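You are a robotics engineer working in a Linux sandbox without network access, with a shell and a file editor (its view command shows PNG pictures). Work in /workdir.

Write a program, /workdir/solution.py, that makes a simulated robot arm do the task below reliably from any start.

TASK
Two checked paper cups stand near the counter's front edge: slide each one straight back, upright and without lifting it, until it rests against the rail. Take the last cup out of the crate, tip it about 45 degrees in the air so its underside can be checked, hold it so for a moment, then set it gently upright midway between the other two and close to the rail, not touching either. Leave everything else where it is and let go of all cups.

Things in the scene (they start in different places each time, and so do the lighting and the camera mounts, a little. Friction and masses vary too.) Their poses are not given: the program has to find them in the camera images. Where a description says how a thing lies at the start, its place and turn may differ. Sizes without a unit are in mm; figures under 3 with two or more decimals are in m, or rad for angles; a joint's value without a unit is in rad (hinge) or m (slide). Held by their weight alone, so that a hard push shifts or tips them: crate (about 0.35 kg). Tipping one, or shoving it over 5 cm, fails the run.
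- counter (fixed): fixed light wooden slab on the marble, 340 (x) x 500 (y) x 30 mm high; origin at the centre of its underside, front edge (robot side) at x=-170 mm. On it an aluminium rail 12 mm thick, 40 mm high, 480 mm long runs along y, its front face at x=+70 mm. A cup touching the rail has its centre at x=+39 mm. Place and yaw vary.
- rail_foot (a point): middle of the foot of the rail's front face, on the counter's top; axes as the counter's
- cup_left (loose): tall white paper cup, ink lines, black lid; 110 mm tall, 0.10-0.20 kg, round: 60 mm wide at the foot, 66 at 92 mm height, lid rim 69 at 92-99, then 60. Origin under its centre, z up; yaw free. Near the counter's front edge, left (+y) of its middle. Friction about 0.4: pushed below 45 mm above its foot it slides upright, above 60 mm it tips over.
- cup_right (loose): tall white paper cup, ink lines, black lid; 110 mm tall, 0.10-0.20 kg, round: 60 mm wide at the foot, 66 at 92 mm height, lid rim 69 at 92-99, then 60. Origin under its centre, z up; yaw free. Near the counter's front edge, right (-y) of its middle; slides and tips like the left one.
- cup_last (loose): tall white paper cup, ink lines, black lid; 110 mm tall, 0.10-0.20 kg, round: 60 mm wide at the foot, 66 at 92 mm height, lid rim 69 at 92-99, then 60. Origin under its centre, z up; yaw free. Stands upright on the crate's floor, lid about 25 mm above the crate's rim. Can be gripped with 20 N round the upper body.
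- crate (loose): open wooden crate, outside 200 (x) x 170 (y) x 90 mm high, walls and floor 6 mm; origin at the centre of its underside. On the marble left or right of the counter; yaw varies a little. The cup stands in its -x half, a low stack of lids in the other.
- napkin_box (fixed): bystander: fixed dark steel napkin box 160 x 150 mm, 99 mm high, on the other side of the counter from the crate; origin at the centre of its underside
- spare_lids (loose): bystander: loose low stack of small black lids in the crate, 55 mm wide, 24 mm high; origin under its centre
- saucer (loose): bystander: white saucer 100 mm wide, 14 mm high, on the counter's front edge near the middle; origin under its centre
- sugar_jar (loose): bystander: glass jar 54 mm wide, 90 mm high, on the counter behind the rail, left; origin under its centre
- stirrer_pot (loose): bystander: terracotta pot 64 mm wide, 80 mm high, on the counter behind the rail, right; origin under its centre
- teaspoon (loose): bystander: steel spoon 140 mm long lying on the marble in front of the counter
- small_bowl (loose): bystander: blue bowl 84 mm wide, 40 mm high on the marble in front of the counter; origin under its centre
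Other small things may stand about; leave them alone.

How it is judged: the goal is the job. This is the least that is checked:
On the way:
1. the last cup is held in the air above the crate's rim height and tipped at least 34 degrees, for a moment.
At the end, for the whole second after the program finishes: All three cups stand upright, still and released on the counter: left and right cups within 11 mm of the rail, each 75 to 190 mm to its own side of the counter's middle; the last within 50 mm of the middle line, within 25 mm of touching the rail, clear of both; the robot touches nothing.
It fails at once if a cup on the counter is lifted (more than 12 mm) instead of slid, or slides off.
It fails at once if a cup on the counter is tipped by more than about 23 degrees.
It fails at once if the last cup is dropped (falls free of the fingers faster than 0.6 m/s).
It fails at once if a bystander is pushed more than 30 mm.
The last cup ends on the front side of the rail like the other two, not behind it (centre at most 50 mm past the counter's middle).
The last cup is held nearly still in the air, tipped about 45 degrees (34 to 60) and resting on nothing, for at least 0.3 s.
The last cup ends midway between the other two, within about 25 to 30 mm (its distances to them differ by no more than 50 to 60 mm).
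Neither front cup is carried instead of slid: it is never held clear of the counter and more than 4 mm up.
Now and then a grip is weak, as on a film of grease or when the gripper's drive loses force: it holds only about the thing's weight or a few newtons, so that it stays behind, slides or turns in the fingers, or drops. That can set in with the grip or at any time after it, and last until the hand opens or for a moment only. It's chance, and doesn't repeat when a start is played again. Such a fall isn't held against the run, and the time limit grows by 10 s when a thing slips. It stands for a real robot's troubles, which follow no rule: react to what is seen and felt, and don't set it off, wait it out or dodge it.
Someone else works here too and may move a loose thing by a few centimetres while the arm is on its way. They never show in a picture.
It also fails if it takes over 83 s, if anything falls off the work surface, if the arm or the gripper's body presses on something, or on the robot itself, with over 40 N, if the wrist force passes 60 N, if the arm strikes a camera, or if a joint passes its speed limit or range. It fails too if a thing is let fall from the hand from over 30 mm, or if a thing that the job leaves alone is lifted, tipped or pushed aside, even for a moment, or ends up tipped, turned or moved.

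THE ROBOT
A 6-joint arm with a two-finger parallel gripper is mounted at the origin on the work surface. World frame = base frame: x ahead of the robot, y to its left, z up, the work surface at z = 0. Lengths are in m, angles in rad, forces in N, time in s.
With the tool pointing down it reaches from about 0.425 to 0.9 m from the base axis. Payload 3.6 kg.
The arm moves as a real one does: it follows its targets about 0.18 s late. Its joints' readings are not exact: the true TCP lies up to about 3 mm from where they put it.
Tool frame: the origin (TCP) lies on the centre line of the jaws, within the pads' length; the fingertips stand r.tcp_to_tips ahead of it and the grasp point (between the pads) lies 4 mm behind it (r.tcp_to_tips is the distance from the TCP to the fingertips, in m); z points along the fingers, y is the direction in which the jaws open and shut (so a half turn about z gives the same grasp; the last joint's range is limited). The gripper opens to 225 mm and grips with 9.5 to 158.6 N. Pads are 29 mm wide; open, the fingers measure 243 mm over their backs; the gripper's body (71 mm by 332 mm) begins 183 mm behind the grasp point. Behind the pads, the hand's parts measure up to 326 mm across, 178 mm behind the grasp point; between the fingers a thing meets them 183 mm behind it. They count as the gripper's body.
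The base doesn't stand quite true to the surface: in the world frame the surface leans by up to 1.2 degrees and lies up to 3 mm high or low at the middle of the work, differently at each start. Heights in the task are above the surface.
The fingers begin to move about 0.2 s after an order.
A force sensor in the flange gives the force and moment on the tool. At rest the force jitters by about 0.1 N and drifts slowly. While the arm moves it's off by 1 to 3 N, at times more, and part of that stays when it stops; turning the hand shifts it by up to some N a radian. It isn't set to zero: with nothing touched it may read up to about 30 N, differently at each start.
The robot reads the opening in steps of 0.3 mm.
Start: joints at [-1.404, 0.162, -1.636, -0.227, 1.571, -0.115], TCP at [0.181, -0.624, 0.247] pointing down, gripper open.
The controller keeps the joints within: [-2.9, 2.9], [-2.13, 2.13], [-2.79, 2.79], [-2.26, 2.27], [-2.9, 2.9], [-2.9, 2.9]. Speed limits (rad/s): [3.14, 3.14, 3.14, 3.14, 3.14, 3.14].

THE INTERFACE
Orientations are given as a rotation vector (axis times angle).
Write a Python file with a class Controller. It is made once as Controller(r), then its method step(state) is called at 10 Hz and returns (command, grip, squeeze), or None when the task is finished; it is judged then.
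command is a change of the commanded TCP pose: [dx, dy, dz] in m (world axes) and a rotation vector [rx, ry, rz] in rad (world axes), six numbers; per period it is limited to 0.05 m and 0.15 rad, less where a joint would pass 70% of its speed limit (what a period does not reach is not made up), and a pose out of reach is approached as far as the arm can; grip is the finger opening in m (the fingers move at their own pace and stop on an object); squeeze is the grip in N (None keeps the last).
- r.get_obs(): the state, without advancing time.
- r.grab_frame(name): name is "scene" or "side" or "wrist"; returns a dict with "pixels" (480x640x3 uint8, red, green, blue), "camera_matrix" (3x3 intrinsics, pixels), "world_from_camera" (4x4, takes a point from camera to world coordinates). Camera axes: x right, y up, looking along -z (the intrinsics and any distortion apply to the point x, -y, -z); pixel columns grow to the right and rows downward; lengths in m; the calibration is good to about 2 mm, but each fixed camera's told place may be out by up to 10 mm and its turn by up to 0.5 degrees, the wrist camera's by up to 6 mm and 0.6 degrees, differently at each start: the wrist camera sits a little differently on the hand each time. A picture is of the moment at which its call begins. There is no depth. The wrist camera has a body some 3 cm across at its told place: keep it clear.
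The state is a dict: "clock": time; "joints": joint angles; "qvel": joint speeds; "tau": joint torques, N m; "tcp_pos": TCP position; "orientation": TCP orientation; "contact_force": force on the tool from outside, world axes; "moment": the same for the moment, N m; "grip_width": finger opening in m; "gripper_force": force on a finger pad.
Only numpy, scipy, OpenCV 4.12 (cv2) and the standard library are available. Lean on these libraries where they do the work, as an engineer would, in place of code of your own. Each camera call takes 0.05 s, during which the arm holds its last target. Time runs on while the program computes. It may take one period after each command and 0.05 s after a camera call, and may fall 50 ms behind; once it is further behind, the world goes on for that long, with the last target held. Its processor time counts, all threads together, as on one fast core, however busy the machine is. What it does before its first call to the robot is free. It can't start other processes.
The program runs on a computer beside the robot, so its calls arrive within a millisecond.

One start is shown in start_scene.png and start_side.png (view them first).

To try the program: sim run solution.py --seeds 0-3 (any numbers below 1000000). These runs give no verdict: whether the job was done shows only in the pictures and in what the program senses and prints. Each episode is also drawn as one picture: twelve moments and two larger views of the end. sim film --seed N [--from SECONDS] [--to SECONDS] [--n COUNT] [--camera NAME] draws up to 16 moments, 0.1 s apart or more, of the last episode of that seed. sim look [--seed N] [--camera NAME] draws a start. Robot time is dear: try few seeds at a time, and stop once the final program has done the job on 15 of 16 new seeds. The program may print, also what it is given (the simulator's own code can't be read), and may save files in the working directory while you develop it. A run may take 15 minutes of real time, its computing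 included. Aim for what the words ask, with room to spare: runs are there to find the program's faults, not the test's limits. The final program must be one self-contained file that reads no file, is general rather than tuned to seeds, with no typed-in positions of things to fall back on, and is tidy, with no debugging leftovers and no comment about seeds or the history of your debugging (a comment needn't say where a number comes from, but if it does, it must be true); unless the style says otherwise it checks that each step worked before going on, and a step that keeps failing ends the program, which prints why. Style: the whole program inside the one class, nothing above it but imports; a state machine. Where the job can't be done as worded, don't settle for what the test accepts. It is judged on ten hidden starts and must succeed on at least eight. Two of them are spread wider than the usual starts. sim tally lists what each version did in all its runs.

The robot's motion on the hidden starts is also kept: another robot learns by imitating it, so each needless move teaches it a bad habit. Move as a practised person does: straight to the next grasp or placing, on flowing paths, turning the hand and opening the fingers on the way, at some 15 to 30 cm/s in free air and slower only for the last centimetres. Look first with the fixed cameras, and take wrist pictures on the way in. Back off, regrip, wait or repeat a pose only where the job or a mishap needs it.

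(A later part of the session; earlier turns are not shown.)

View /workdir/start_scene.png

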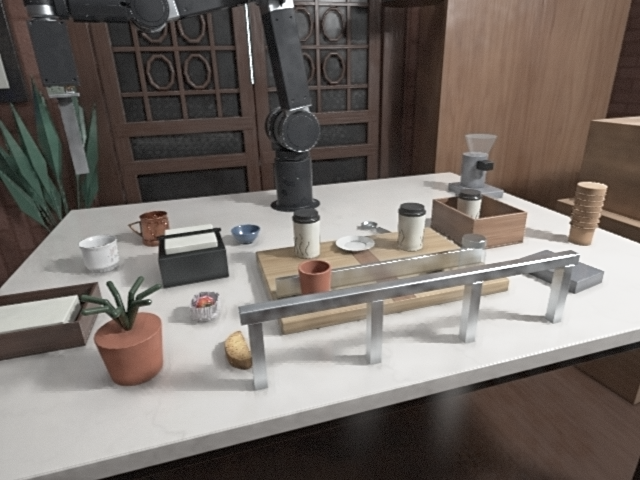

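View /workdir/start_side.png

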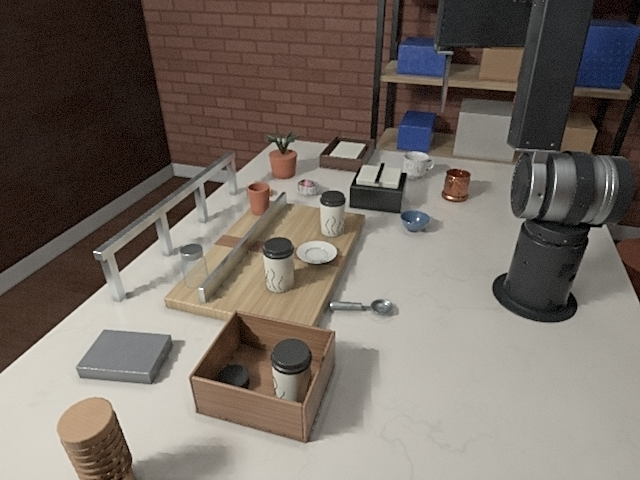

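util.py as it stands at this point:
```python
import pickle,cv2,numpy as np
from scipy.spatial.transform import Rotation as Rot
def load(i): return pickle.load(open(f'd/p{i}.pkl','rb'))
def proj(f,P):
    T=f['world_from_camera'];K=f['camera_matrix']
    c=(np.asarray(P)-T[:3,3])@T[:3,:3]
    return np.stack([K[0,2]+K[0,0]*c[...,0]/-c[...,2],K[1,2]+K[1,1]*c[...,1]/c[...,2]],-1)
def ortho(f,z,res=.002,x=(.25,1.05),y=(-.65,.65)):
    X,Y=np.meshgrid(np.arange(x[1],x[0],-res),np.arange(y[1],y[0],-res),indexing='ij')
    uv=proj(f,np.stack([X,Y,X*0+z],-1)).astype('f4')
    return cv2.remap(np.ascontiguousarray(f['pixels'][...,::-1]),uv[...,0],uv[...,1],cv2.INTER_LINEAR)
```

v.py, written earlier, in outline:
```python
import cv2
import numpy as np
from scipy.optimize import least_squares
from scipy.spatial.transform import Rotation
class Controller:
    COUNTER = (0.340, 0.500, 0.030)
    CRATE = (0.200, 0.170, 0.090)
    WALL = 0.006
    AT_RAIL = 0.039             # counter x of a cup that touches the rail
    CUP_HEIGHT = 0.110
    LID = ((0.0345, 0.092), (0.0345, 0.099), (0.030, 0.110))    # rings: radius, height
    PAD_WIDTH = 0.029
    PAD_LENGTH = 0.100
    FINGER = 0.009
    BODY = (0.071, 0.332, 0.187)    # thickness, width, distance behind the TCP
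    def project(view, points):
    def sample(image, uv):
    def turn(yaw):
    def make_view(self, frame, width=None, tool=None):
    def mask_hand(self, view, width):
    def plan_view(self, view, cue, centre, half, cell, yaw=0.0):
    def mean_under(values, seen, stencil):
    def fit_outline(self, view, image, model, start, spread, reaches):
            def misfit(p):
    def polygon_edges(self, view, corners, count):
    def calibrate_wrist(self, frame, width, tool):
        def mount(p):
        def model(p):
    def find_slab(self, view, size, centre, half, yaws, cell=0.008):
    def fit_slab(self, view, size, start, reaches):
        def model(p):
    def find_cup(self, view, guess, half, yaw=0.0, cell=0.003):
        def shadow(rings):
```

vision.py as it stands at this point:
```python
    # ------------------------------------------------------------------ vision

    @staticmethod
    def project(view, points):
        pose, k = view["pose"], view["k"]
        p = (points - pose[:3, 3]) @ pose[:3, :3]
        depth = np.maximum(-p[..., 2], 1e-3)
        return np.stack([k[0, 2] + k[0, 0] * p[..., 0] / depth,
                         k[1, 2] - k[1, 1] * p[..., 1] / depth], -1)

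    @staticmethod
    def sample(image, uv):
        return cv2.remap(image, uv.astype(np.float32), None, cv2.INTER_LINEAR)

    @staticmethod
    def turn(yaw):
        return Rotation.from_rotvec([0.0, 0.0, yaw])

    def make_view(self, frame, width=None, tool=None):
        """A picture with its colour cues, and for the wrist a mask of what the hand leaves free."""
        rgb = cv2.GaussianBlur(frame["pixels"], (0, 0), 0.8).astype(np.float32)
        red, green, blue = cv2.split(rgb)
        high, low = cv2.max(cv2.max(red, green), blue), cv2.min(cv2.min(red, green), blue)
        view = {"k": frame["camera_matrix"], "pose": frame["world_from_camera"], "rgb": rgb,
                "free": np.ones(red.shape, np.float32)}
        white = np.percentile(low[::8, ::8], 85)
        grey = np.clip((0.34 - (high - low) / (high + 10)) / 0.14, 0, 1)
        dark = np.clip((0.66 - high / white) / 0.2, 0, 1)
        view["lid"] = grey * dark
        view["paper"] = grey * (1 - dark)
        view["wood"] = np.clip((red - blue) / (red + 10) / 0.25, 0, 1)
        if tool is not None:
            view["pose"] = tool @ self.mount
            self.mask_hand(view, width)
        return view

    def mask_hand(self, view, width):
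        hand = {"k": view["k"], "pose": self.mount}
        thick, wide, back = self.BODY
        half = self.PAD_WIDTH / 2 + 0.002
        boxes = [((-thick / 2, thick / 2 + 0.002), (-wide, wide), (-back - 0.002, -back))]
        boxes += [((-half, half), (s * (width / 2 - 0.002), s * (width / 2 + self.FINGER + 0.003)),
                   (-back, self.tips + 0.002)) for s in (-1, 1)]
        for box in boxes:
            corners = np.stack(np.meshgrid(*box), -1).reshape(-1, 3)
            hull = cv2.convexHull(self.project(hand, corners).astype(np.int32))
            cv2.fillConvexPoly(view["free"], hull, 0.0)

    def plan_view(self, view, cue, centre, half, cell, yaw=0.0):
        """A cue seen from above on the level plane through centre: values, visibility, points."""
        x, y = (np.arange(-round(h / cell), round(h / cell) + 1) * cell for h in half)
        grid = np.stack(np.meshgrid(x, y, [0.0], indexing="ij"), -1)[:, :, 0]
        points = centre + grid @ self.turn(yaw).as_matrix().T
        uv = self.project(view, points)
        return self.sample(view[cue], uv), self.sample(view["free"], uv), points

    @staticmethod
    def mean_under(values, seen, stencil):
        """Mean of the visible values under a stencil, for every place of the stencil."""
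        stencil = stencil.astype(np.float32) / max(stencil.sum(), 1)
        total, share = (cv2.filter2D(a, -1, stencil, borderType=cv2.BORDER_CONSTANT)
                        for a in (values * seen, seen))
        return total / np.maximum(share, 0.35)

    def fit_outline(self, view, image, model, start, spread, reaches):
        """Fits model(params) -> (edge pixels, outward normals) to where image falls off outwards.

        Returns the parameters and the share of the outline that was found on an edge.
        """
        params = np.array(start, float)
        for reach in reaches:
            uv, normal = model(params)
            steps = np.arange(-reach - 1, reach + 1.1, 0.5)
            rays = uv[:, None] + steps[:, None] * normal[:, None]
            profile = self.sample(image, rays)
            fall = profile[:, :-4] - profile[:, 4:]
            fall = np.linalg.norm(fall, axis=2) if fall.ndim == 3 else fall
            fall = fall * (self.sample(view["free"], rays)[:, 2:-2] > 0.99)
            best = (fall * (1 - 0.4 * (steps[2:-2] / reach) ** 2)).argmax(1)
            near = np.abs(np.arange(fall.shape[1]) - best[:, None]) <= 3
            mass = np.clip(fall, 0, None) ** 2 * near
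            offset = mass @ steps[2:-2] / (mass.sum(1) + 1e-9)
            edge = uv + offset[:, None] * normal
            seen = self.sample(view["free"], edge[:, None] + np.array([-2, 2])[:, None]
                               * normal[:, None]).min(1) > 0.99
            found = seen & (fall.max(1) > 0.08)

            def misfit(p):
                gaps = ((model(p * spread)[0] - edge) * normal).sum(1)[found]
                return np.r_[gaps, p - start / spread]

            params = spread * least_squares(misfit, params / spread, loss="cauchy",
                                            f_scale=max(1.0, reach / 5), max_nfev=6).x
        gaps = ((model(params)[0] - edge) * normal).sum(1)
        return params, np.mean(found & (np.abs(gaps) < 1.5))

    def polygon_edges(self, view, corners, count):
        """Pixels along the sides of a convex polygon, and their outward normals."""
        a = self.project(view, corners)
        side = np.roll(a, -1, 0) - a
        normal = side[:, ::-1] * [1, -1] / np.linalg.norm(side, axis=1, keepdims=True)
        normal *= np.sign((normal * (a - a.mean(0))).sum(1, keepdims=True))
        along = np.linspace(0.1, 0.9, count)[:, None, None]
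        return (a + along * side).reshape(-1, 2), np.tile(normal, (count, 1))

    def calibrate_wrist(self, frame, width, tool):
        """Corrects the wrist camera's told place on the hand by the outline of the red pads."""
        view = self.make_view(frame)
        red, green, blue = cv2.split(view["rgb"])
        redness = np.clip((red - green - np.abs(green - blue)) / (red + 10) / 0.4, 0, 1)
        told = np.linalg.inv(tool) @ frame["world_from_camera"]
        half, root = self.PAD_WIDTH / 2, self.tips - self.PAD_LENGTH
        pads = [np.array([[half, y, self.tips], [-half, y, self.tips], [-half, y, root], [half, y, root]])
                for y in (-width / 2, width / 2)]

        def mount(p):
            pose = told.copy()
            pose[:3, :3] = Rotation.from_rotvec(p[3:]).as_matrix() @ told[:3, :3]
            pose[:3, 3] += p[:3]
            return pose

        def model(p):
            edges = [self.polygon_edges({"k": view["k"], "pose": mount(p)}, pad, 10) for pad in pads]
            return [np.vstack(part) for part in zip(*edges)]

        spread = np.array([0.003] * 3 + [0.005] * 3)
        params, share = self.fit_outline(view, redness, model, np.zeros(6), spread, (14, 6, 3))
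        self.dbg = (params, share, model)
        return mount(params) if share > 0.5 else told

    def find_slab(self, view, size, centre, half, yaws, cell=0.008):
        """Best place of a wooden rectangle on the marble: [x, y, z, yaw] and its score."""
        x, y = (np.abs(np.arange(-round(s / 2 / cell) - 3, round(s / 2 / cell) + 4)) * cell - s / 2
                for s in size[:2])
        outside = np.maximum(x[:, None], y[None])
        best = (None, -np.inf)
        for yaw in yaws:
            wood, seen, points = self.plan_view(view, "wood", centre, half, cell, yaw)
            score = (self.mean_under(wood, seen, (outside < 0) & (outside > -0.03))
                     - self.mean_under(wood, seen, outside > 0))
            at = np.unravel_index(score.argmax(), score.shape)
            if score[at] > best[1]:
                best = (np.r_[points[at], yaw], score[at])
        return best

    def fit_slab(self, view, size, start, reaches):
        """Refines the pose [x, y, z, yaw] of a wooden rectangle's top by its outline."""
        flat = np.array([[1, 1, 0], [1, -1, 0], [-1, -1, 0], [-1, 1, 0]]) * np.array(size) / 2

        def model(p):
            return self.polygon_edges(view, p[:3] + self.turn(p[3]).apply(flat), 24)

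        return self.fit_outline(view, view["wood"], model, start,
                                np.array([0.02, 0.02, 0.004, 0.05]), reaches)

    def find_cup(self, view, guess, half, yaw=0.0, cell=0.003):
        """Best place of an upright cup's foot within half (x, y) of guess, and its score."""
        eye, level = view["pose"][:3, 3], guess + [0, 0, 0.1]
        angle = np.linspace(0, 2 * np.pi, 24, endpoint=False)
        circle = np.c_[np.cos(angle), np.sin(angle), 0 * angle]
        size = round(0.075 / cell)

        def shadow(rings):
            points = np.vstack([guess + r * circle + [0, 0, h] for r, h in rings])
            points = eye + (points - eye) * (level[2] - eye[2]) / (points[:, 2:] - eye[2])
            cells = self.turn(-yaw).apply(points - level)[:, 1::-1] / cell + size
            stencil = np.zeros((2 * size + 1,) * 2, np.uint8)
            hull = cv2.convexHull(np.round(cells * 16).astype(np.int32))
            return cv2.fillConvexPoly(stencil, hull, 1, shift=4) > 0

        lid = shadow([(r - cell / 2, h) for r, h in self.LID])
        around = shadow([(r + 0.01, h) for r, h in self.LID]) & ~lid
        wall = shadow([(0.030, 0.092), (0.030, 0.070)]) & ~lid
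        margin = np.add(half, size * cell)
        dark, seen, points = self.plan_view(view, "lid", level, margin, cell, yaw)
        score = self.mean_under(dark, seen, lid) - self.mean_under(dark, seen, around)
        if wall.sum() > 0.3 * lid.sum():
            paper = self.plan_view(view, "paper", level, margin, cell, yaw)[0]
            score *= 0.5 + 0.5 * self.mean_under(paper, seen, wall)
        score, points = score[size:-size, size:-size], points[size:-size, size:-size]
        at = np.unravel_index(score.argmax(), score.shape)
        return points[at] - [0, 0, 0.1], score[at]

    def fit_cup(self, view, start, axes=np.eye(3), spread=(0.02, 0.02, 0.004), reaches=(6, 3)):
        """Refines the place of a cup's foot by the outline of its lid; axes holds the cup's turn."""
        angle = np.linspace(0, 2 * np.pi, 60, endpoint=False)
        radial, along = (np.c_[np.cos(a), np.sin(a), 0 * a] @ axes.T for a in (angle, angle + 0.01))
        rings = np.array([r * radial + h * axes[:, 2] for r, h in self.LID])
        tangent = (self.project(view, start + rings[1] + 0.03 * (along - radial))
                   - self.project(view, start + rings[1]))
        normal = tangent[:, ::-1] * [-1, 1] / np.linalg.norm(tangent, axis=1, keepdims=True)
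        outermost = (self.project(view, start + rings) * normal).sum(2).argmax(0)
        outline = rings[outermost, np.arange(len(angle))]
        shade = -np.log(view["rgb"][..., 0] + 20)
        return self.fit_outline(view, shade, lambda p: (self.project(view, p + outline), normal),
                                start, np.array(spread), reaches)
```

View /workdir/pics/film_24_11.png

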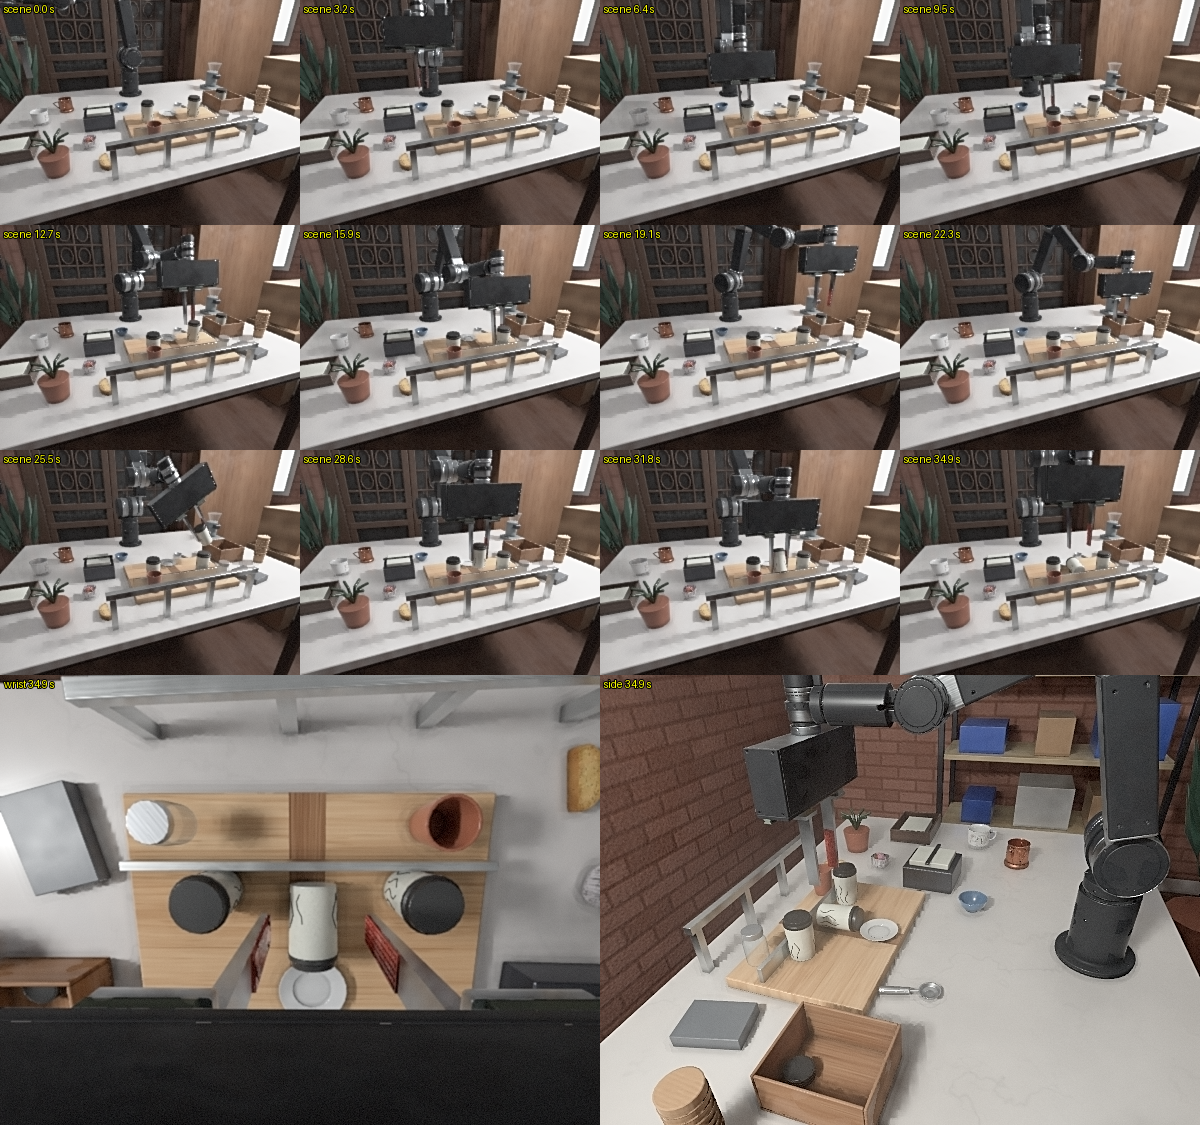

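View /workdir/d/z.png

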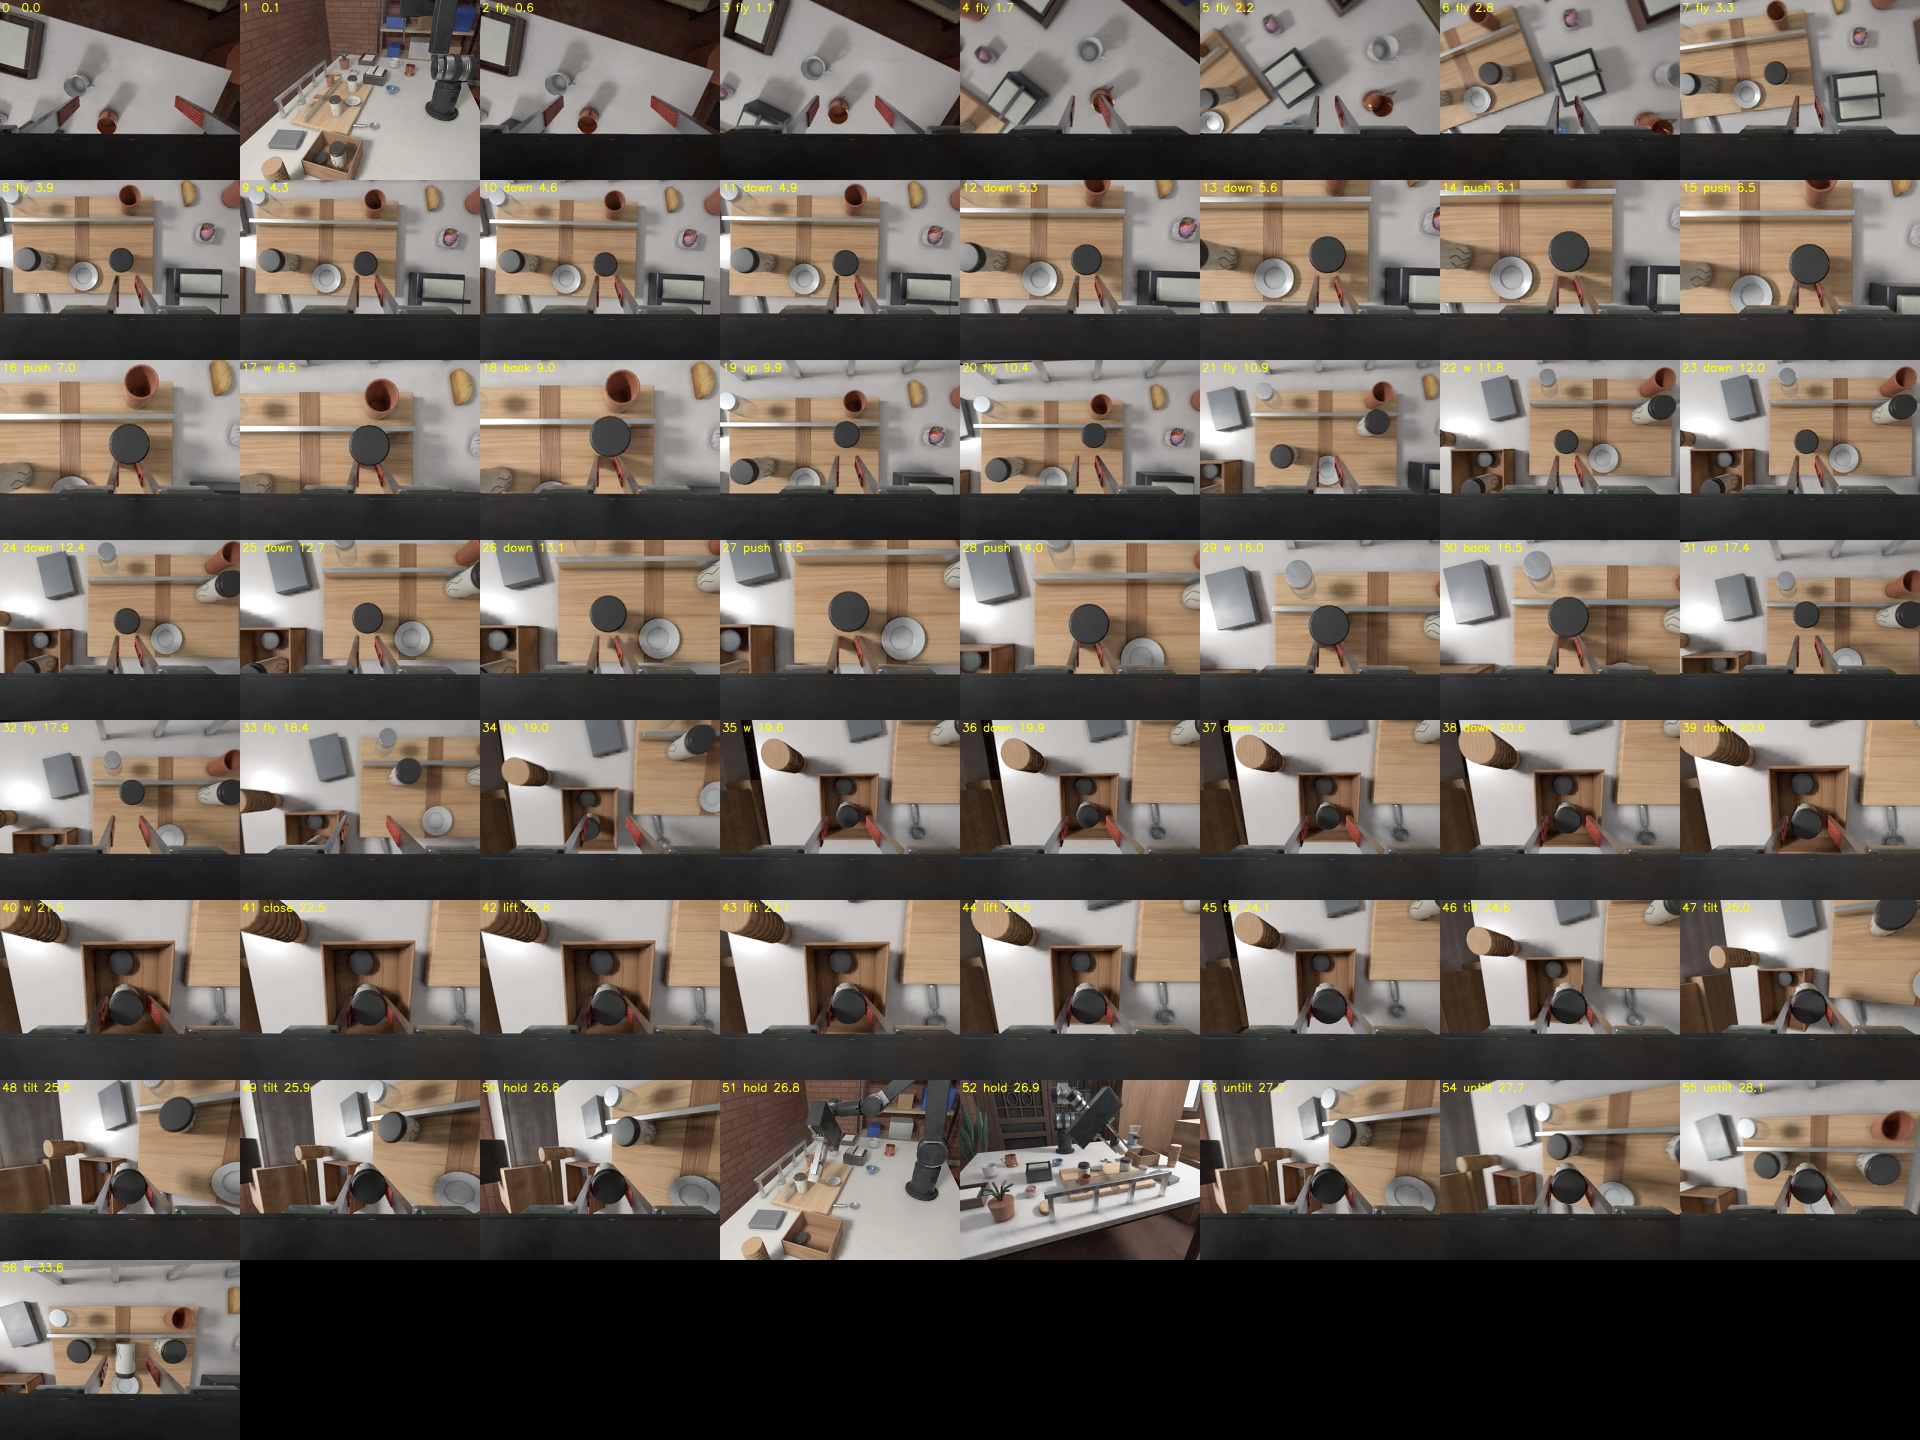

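```bash
cd /workdir; python3 -c "
from util import *
L=pickle.load(open('d/run0.pkl','rb'));fr=L['frames']
a=[]
for i,(x,y) in [(14,(310,190)),(24,(600-60,130)),(35,(340,260)),(40,(330,280)),(41,(330,280)),(50,(340,280)),(55,(340,280)),(17,(345,240)),(21,(460,170))]:
    p=fr[i][2]['pixels'][...,::-1];a.append(cv2.resize(p[y-90:y+90,x-90:x+90],None,fx=3.5,fy=3.5,interpolation=cv2.INTER_CUBIC))
cv2.imwrite('d/z.png',np.vstack([np.hstack(a[k:k+3]) for k in (0,3,6)]))
"
```

View /workdir/d/z.png

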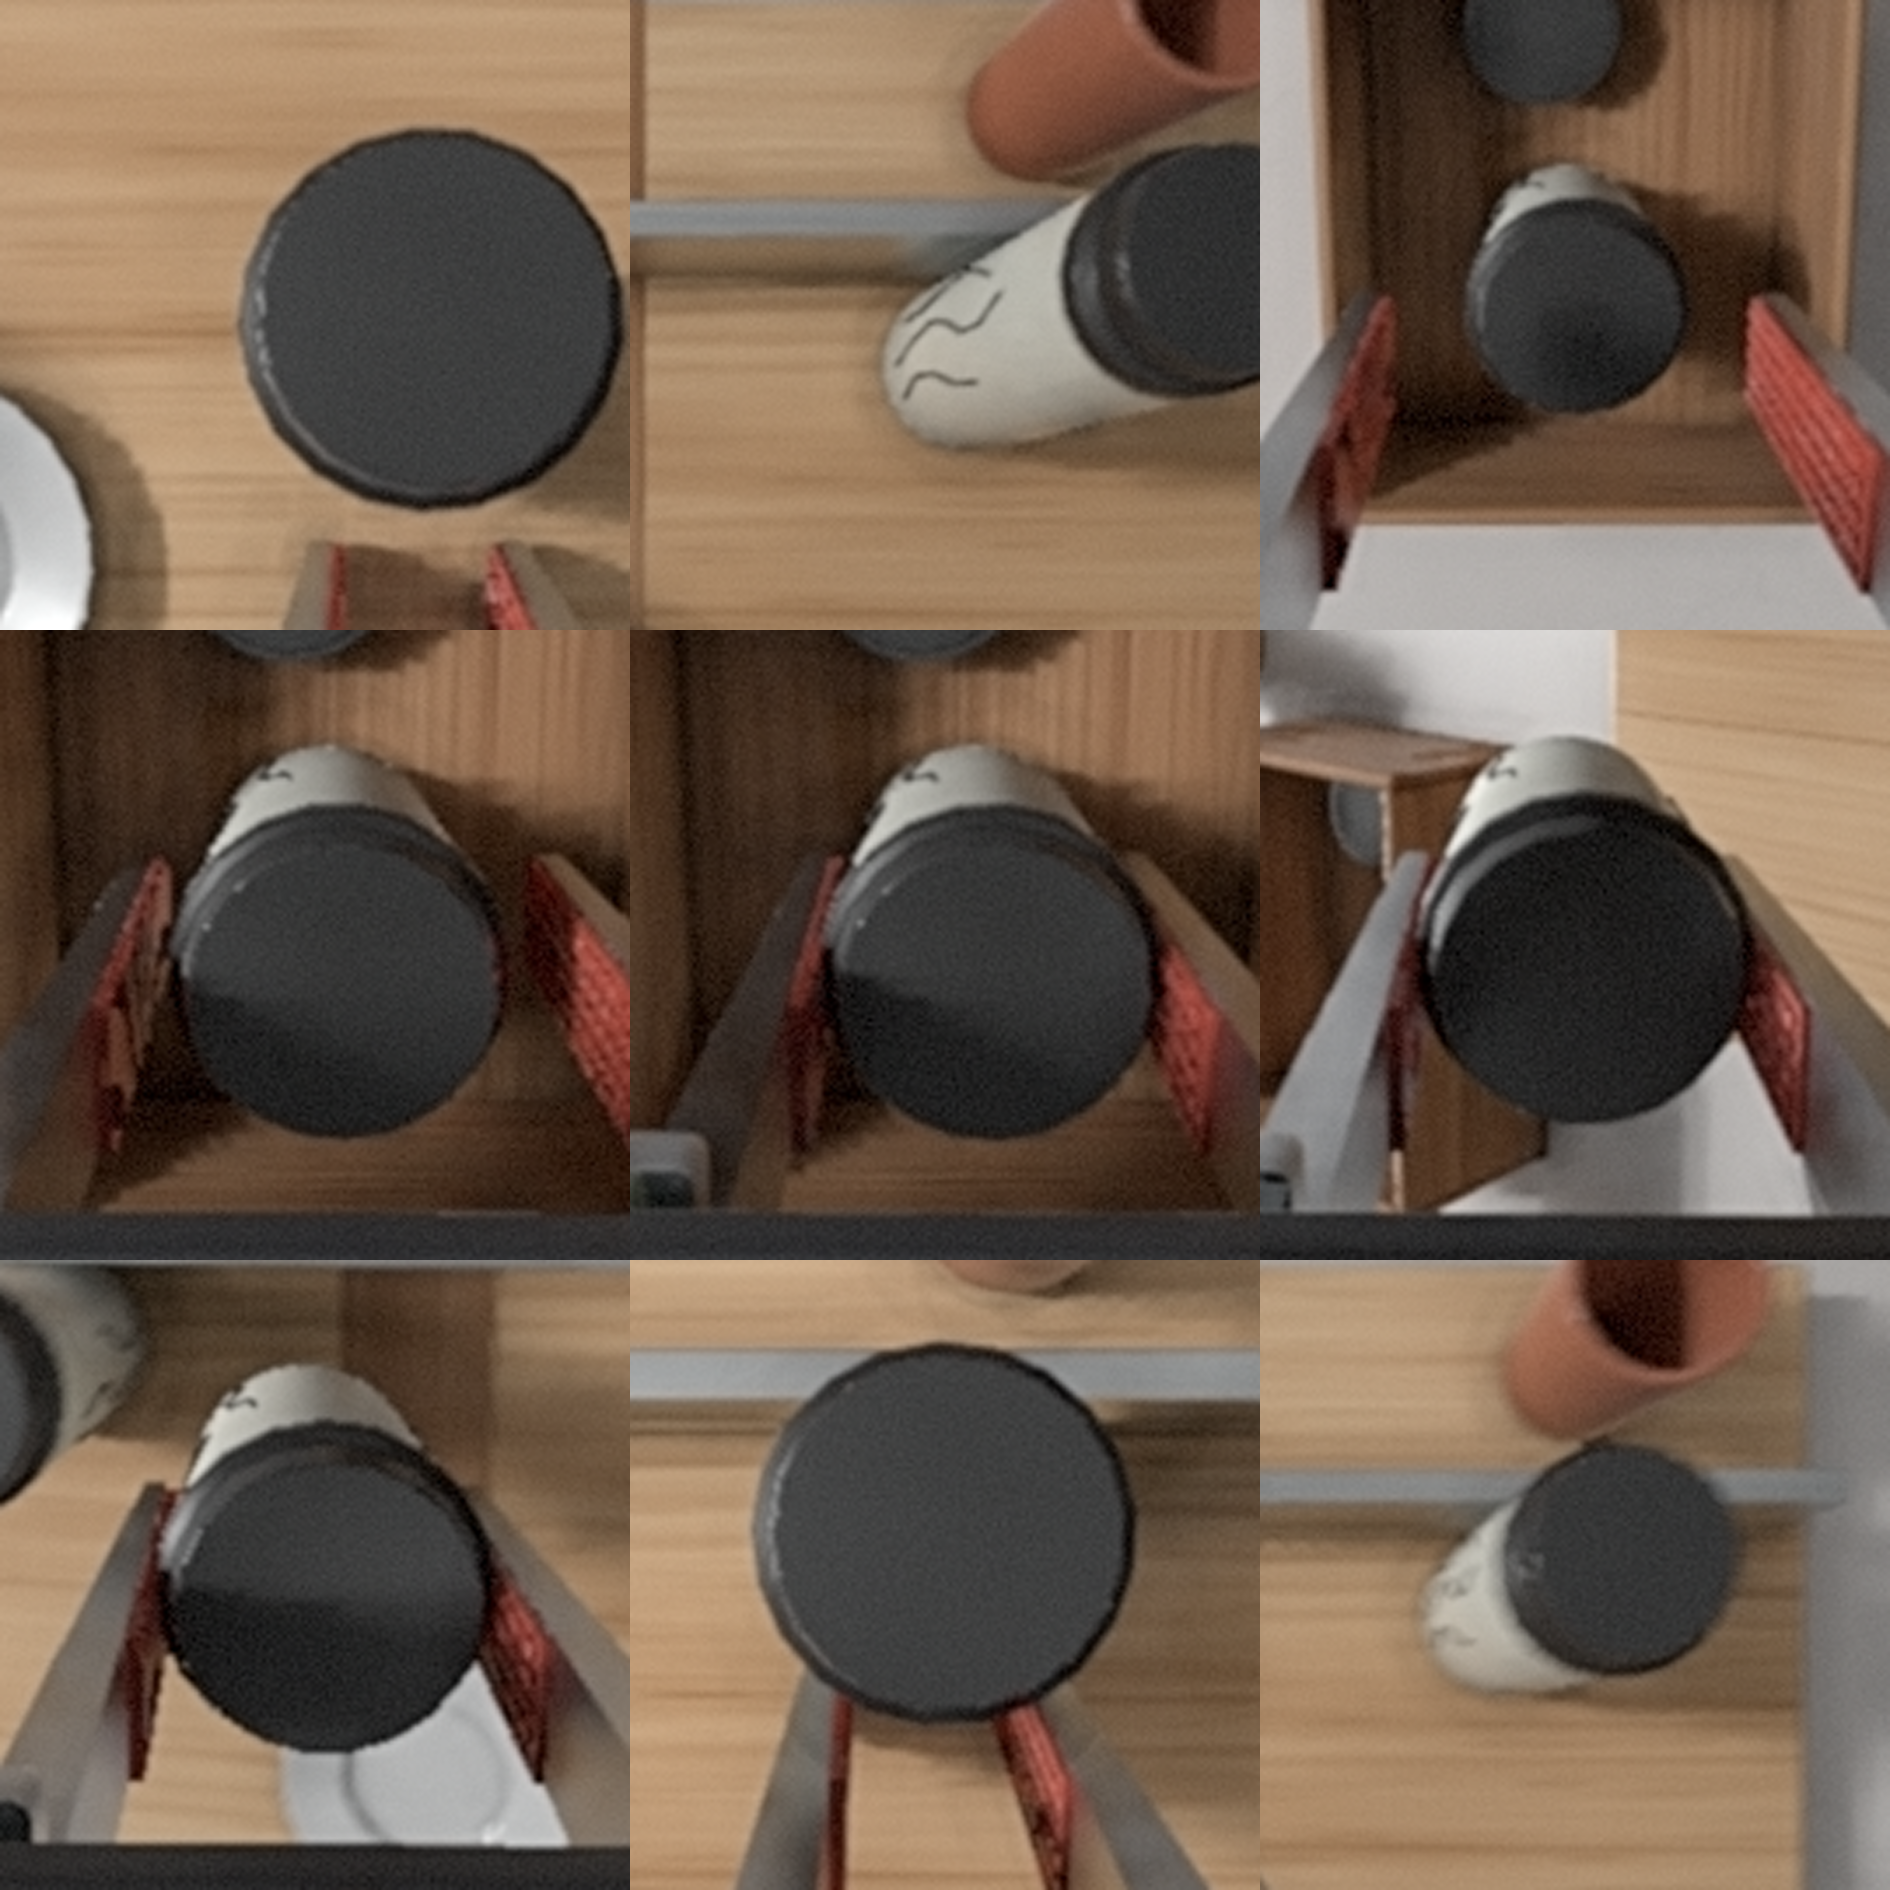

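```bash
cd /workdir; sed -i 's/^        gaps = ((model(params)\[0\] - edge) \* normal).sum(1)$/&\n        self.last=(edge,normal,found \& (np.abs(gaps) < 2.5))/; s/^        shade = -np.log/        self.outl=outline\n&/' vision.py; cat head.py vision.py > v.py; cat > ba.py <<'E'
from util import *
from scipy.optimize import least_squares
from v import Controller as C
np.set_printoptions(suppress=True,precision=4,linewidth=150)
c=C();c.tips=.008
L=pickle.load(open('d/run0.pkl','rb'));fr=L['frames'];c.mount=L['mount']
def tool(o):
    T=np.eye(4);T[:3,:3]=Rot.from_rotvec(o['orientation']).as_matrix();T[:3,3]=o['tcp_pos'];return T
for i in (0,5,6,9,12,21,33,35,50): print(i,(np.linalg.inv(tool(fr[i][1]))@fr[i][2]['world_from_camera'])[:3].ravel())
told=np.linalg.inv(tool(fr[0][1]))@fr[0][2]['world_from_camera'];K=fr[0][2]['camera_matrix']
obs=[];k0=np.array([.6356,.0919,.0194,-.0257]);cups=np.array([[.5755,-.0414,.0136],[.5867,.2173,.0129],[.450,.496,-.02]])
flat=np.array([[1,1,0],[1,-1,0],[-1,-1,0],[-1,1,0]])*np.array(c.COUNTER)/2
def poly(cn,n): return (cn+np.linspace(.1,.9,n)[:,None,None]*(np.roll(cn,-1,0)-cn)).reshape(-1,3)
for i in list(range(6,40))+[56]:
    n,o,f,s=fr[i];T=tool(o);v=c.make_view(f,o['grip_width'],T)
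    k,sh=c.fit_slab(v,c.COUNTER,k0,(10,4,3))
    e,nn,ok=c.last
    # move the points along the side so that they match image-space spacing
    line=f'{i} {s} {k} {sh:.2f}'
    if sh>.3: obs.append(('k',T,e,ok,None))
    for j,rg in enumerate([range(6,15),range(19,28),range(34,40)]):
        if i in rg:
            p,sh=c.fit_cup(v,cups[j],spread=(.02,.02,.02),reaches=(8,4,3));line+=f'  cup {p} {sh:.2f}'
            obs.append((j,T,c.last[0],c.last[2],(c.outl,c.last[1])))
    print(line)
pads=[]
for i in (0,2,3):
    n,o,f,s=fr[i];c.calibrate_wrist(f,o['grip_width'],tool(o));print(c.dbg[:2],o['grip_width']);pads.append((o['grip_width'],c.last[0],c.last[2]))
def pj(pose,P,k1):
    p=(P-pose[:3,3])@pose[:3,:3];x=np.c_[p[:,0],-p[:,1]]/-p[:,2:];return x
def und(e,k1):
    x=(e-K[:2,2])/K[0,0];return x*(1-k1*(x**2).sum(1,keepdims=True))
def linedist(a,e,n):
    s=np.roll(a,-1,0)-a;nr=s[:,::-1]*[1,-1]/np.linalg.norm(s,axis=1,keepdims=True)
    return ((e.reshape(n,4,2)-a)*nr).sum(2).ravel()*K[0,0]
def res(p,fixk):
    M=told.copy();M[:3,:3]=Rot.from_rotvec(p[3:6]).as_matrix()@told[:3,:3];M[:3,3]+=p[:3];k1=p[6]*fixk
    r=[p[:3]/.003,p[3:6]/.005,[p[6]]]
    for kind,T,e,ok,x in obs:
        if kind=='k': r.append(linedist(pj(T@M,p[7:10]+Rot.from_euler('zxy',p[10:13]).apply(flat),k1),und(e,k1),24)[ok])
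        else:
            o=x[0].copy();o[:,:2]*=1+p[13]/.0345
            r.append((((pj(T@M,p[14+3*kind:17+3*kind]+o,k1)-und(e,k1))*x[1]).sum(1)*K[0,0])[ok])
    for w,e,ok in pads[:2]:
        for j,sg in enumerate((-1,1)):
            y=sg*(w/2+p[23]);h=.0145+p[24];t=.008+p[25];ro=-.092+p[26]
            r.append(linedist(pj(M,np.array([[h,y,t],[-h,y,t],[-h,y,ro],[h,y,ro]]),k1),und(e[40*j:40*j+40],k1),10)[ok[40*j:40*j+40]])
    r.append(p[23:27]/[.001,.001,.002,.01])
    return np.concatenate(r)
for fixk in (0,1):
    s=least_squares(res,np.r_[np.zeros(7),k0,0,0,0,cups.ravel(),0,0,0,0],loss='soft_l1',args=(fixk,),x_scale=.01);p=s.x
    print('cost',s.cost,len(s.fun),'mount',p[:6]*1e3,'k1',p[6],'\ncounter',p[7:13],'dr',p[13],'\n',p[14:23],'pad',p[23:]*1e3)
E
python3 ba.py
```

```text
0 [-0.0001  0.9783  0.2072  0.0861  1.      0.0002 -0.0005 -0.0134 -0.0005  0.2072 -0.9783 -0.2854]
5 [-0.      0.9783  0.2072  0.0861  1.      0.0002 -0.0005 -0.0134 -0.0005  0.2072 -0.9783 -0.2854]
6 [-0.0001  0.9783  0.2072  0.0861  1.      0.0002 -0.0004 -0.0134 -0.0005  0.2072 -0.9783 -0.2854]
9 [-0.0001  0.9783  0.2072  0.0861  1.      0.0002 -0.0004 -0.0134 -0.0005  0.2072 -0.9783 -0.2854]
12 [-0.      0.9783  0.2072  0.0861  1.      0.0001 -0.0005 -0.0134 -0.0005  0.2072 -0.9783 -0.2854]
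21 [-0.0001  0.9783  0.2072  0.0861  1.      0.0002 -0.0005 -0.0134 -0.0005  0.2072 -0.9783 -0.2854]
33 [-0.      0.9783  0.2072  0.0861  1.      0.0002 -0.0005 -0.0134 -0.0005  0.2072 -0.9783 -0.2854]
35 [-0.0001  0.9783  0.2072  0.0861  1.      0.0002 -0.0004 -0.0134 -0.0005  0.2072 -0.9783 -0.2854]
50 [-0.0001  0.9783  0.2072  0.0861  1.      0.0002 -0.0005 -0.0134 -0.0005  0.2072 -0.9783 -0.2855]
6 fly [ 0.6317  0.0942  0.0228 -0.0204] 0.54  cup [ 0.5811 -0.0226 -0.0041] 1.00
7 fly [ 0.6341  0.0954  0.0207 -0.0195] 0.65  cup [ 0.578  -0.0347  0.0031] 1.00
8 fly [ 0.6358  0.0928  0.0185 -0.0247] 0.78  cup [ 0.5762 -0.0402  0.0126] 0.98
9 w [ 0.6356  0.0916  0.0185 -0.0265] 0.80  cup [ 0.5756 -0.0414  0.0134] 0.90
10 down [ 0.6362  0.0915  0.0187 -0.026 ] 0.79  cup [ 0.576  -0.0414  0.0138] 0.90
11 down [ 0.6355  0.0919  0.0175 -0.0274] 0.77  cup [ 0.5756 -0.0411  0.0131] 0.90
12 down [ 0.6357  0.0932  0.0184 -0.0256] 0.59  cup [ 0.5757 -0.0406  0.0148] 0.93
13 down [ 0.6361  0.0939  0.0194 -0.0296] 0.43  cup [ 0.576 -0.04   0.017] 1.00
14 push [ 0.6369  0.0936  0.0194 -0.0296] 0.35  cup [ 0.5767 -0.0398  0.0188] 1.00
15 push [ 0.638   0.0931  0.0194 -0.0205] 0.38
16 push [ 0.6373  0.0926  0.0194 -0.0211] 0.33
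17 w [ 0.6364  0.0924  0.0194 -0.0202] 0.32
18 back [ 0.6358  0.0924  0.0194 -0.0207] 0.33
19 up [ 0.6368  0.0913  0.0193 -0.0212] 0.57  cup [0.5815 0.2284 0.0078] 0.87
20 fly [ 0.6366  0.0922  0.0188 -0.022 ] 0.61  cup [0.581  0.2311 0.0024] 1.00
21 fly [ 0.6363  0.0932  0.0219 -0.0222] 0.61  cup [ 0.5831  0.2275 -0.0028] 1.00
22 w [ 0.6381  0.0911  0.025  -0.0263] 0.76  cup [0.5867 0.2173 0.0128] 0.98
23 down [ 0.6383  0.0919  0.0252 -0.0275] 0.78  cup [0.5868 0.2172 0.0124] 1.00
24 down [ 0.6383  0.0918  0.0238 -0.026 ] 0.58  cup [0.5867 0.2175 0.0119] 1.00
25 down [ 0.6387  0.0925  0.0221 -0.0294] 0.56  cup [0.5869 0.218  0.0133] 1.00
26 down [ 0.6381  0.0939  0.0194 -0.0322] 0.39  cup [0.5871 0.2186 0.0156] 1.00
27 push [ 0.6357  0.0947  0.0194 -0.0345] 0.23  cup [0.5879 0.2189 0.0172] 1.00
28 push [ 0.6422  0.0933  0.0196 -0.0196] 0.35
29 w [ 0.6402  0.093   0.0195 -0.0211] 0.32
30 back [ 0.6396  0.0934  0.0195 -0.0216] 0.33
31 up [ 0.6392  0.0921  0.0227 -0.0233] 0.40
32 fly [ 0.6385  0.0934  0.0221 -0.0234] 0.41
33 fly [ 0.6379  0.0963  0.024  -0.0264] 0.56
34 fly [ 0.6385  0.1019  0.0193 -0.0308] 0.36  cup [ 0.4492  0.5017 -0.0155] 0.52
35 w [ 0.6404  0.1031  0.0192 -0.0298] 0.29  cup [ 0.4502  0.4961 -0.0232] 0.72
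36 down [ 0.6402  0.1032  0.0192 -0.0308] 0.29  cup [ 0.4496  0.4957 -0.0252] 0.78
37 down [ 0.641   0.1022  0.0192 -0.0301] 0.25  cup [ 0.4499  0.4958 -0.0245] 0.85
38 down [ 0.6415  0.0917  0.0194 -0.0208] 0.08  cup [ 0.4524  0.4984 -0.0143] 0.87
39 down [ 0.6413  0.0917  0.0194 -0.0239] 0.06  cup [ 0.4527  0.4991 -0.0119] 0.83
56 w [ 0.637   0.0902  0.0226 -0.0228] 0.66
(array([ 0.0025, -0.003 ,  0.0052,  0.0013,  0.0005, -0.0008]), np.float64(0.875)) 0.224924
(array([ 0.0015, -0.0017,  0.0066,  0.0057,  0.0014, -0.0006]), np.float64(1.0)) 0.203595
(array([ 0.0006, -0.0011,  0.0098,  0.007 ,  0.0005,  0.001 ]), np.float64(0.9875)) 0.129359
cost 970.4732442815141 3120 mount [ 4.1158 -0.2169 -4.6178  8.9684  4.0282  9.2232] k1 7.975766543230895e-19 
counter [ 0.6399  0.0951  0.0248 -0.0354 -0.0095  0.0001] dr -0.0015391845114392504 
 [ 0.577  -0.0401  0.0315  0.588   0.2184  0.0286  0.4583  0.499  -0.0002] pad [ 3.3057 -0.1871  1.4198 -4.554 ]
cost 967.6258300536999 3120 mount [ 4.1343 -0.2153 -4.7109  8.9443  4.2451  9.2599] k1 0.0016842158559992899 
counter [ 0.6399  0.0951  0.0246 -0.0355 -0.0096 -0.0002] dr -0.0015155708537765815 
 [ 0.5771 -0.0401  0.0313  0.5881  0.2184  0.0284  0.4583  0.499  -0.0004] pad [ 3.3643 -0.1783  1.5731 -4.3983]
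```

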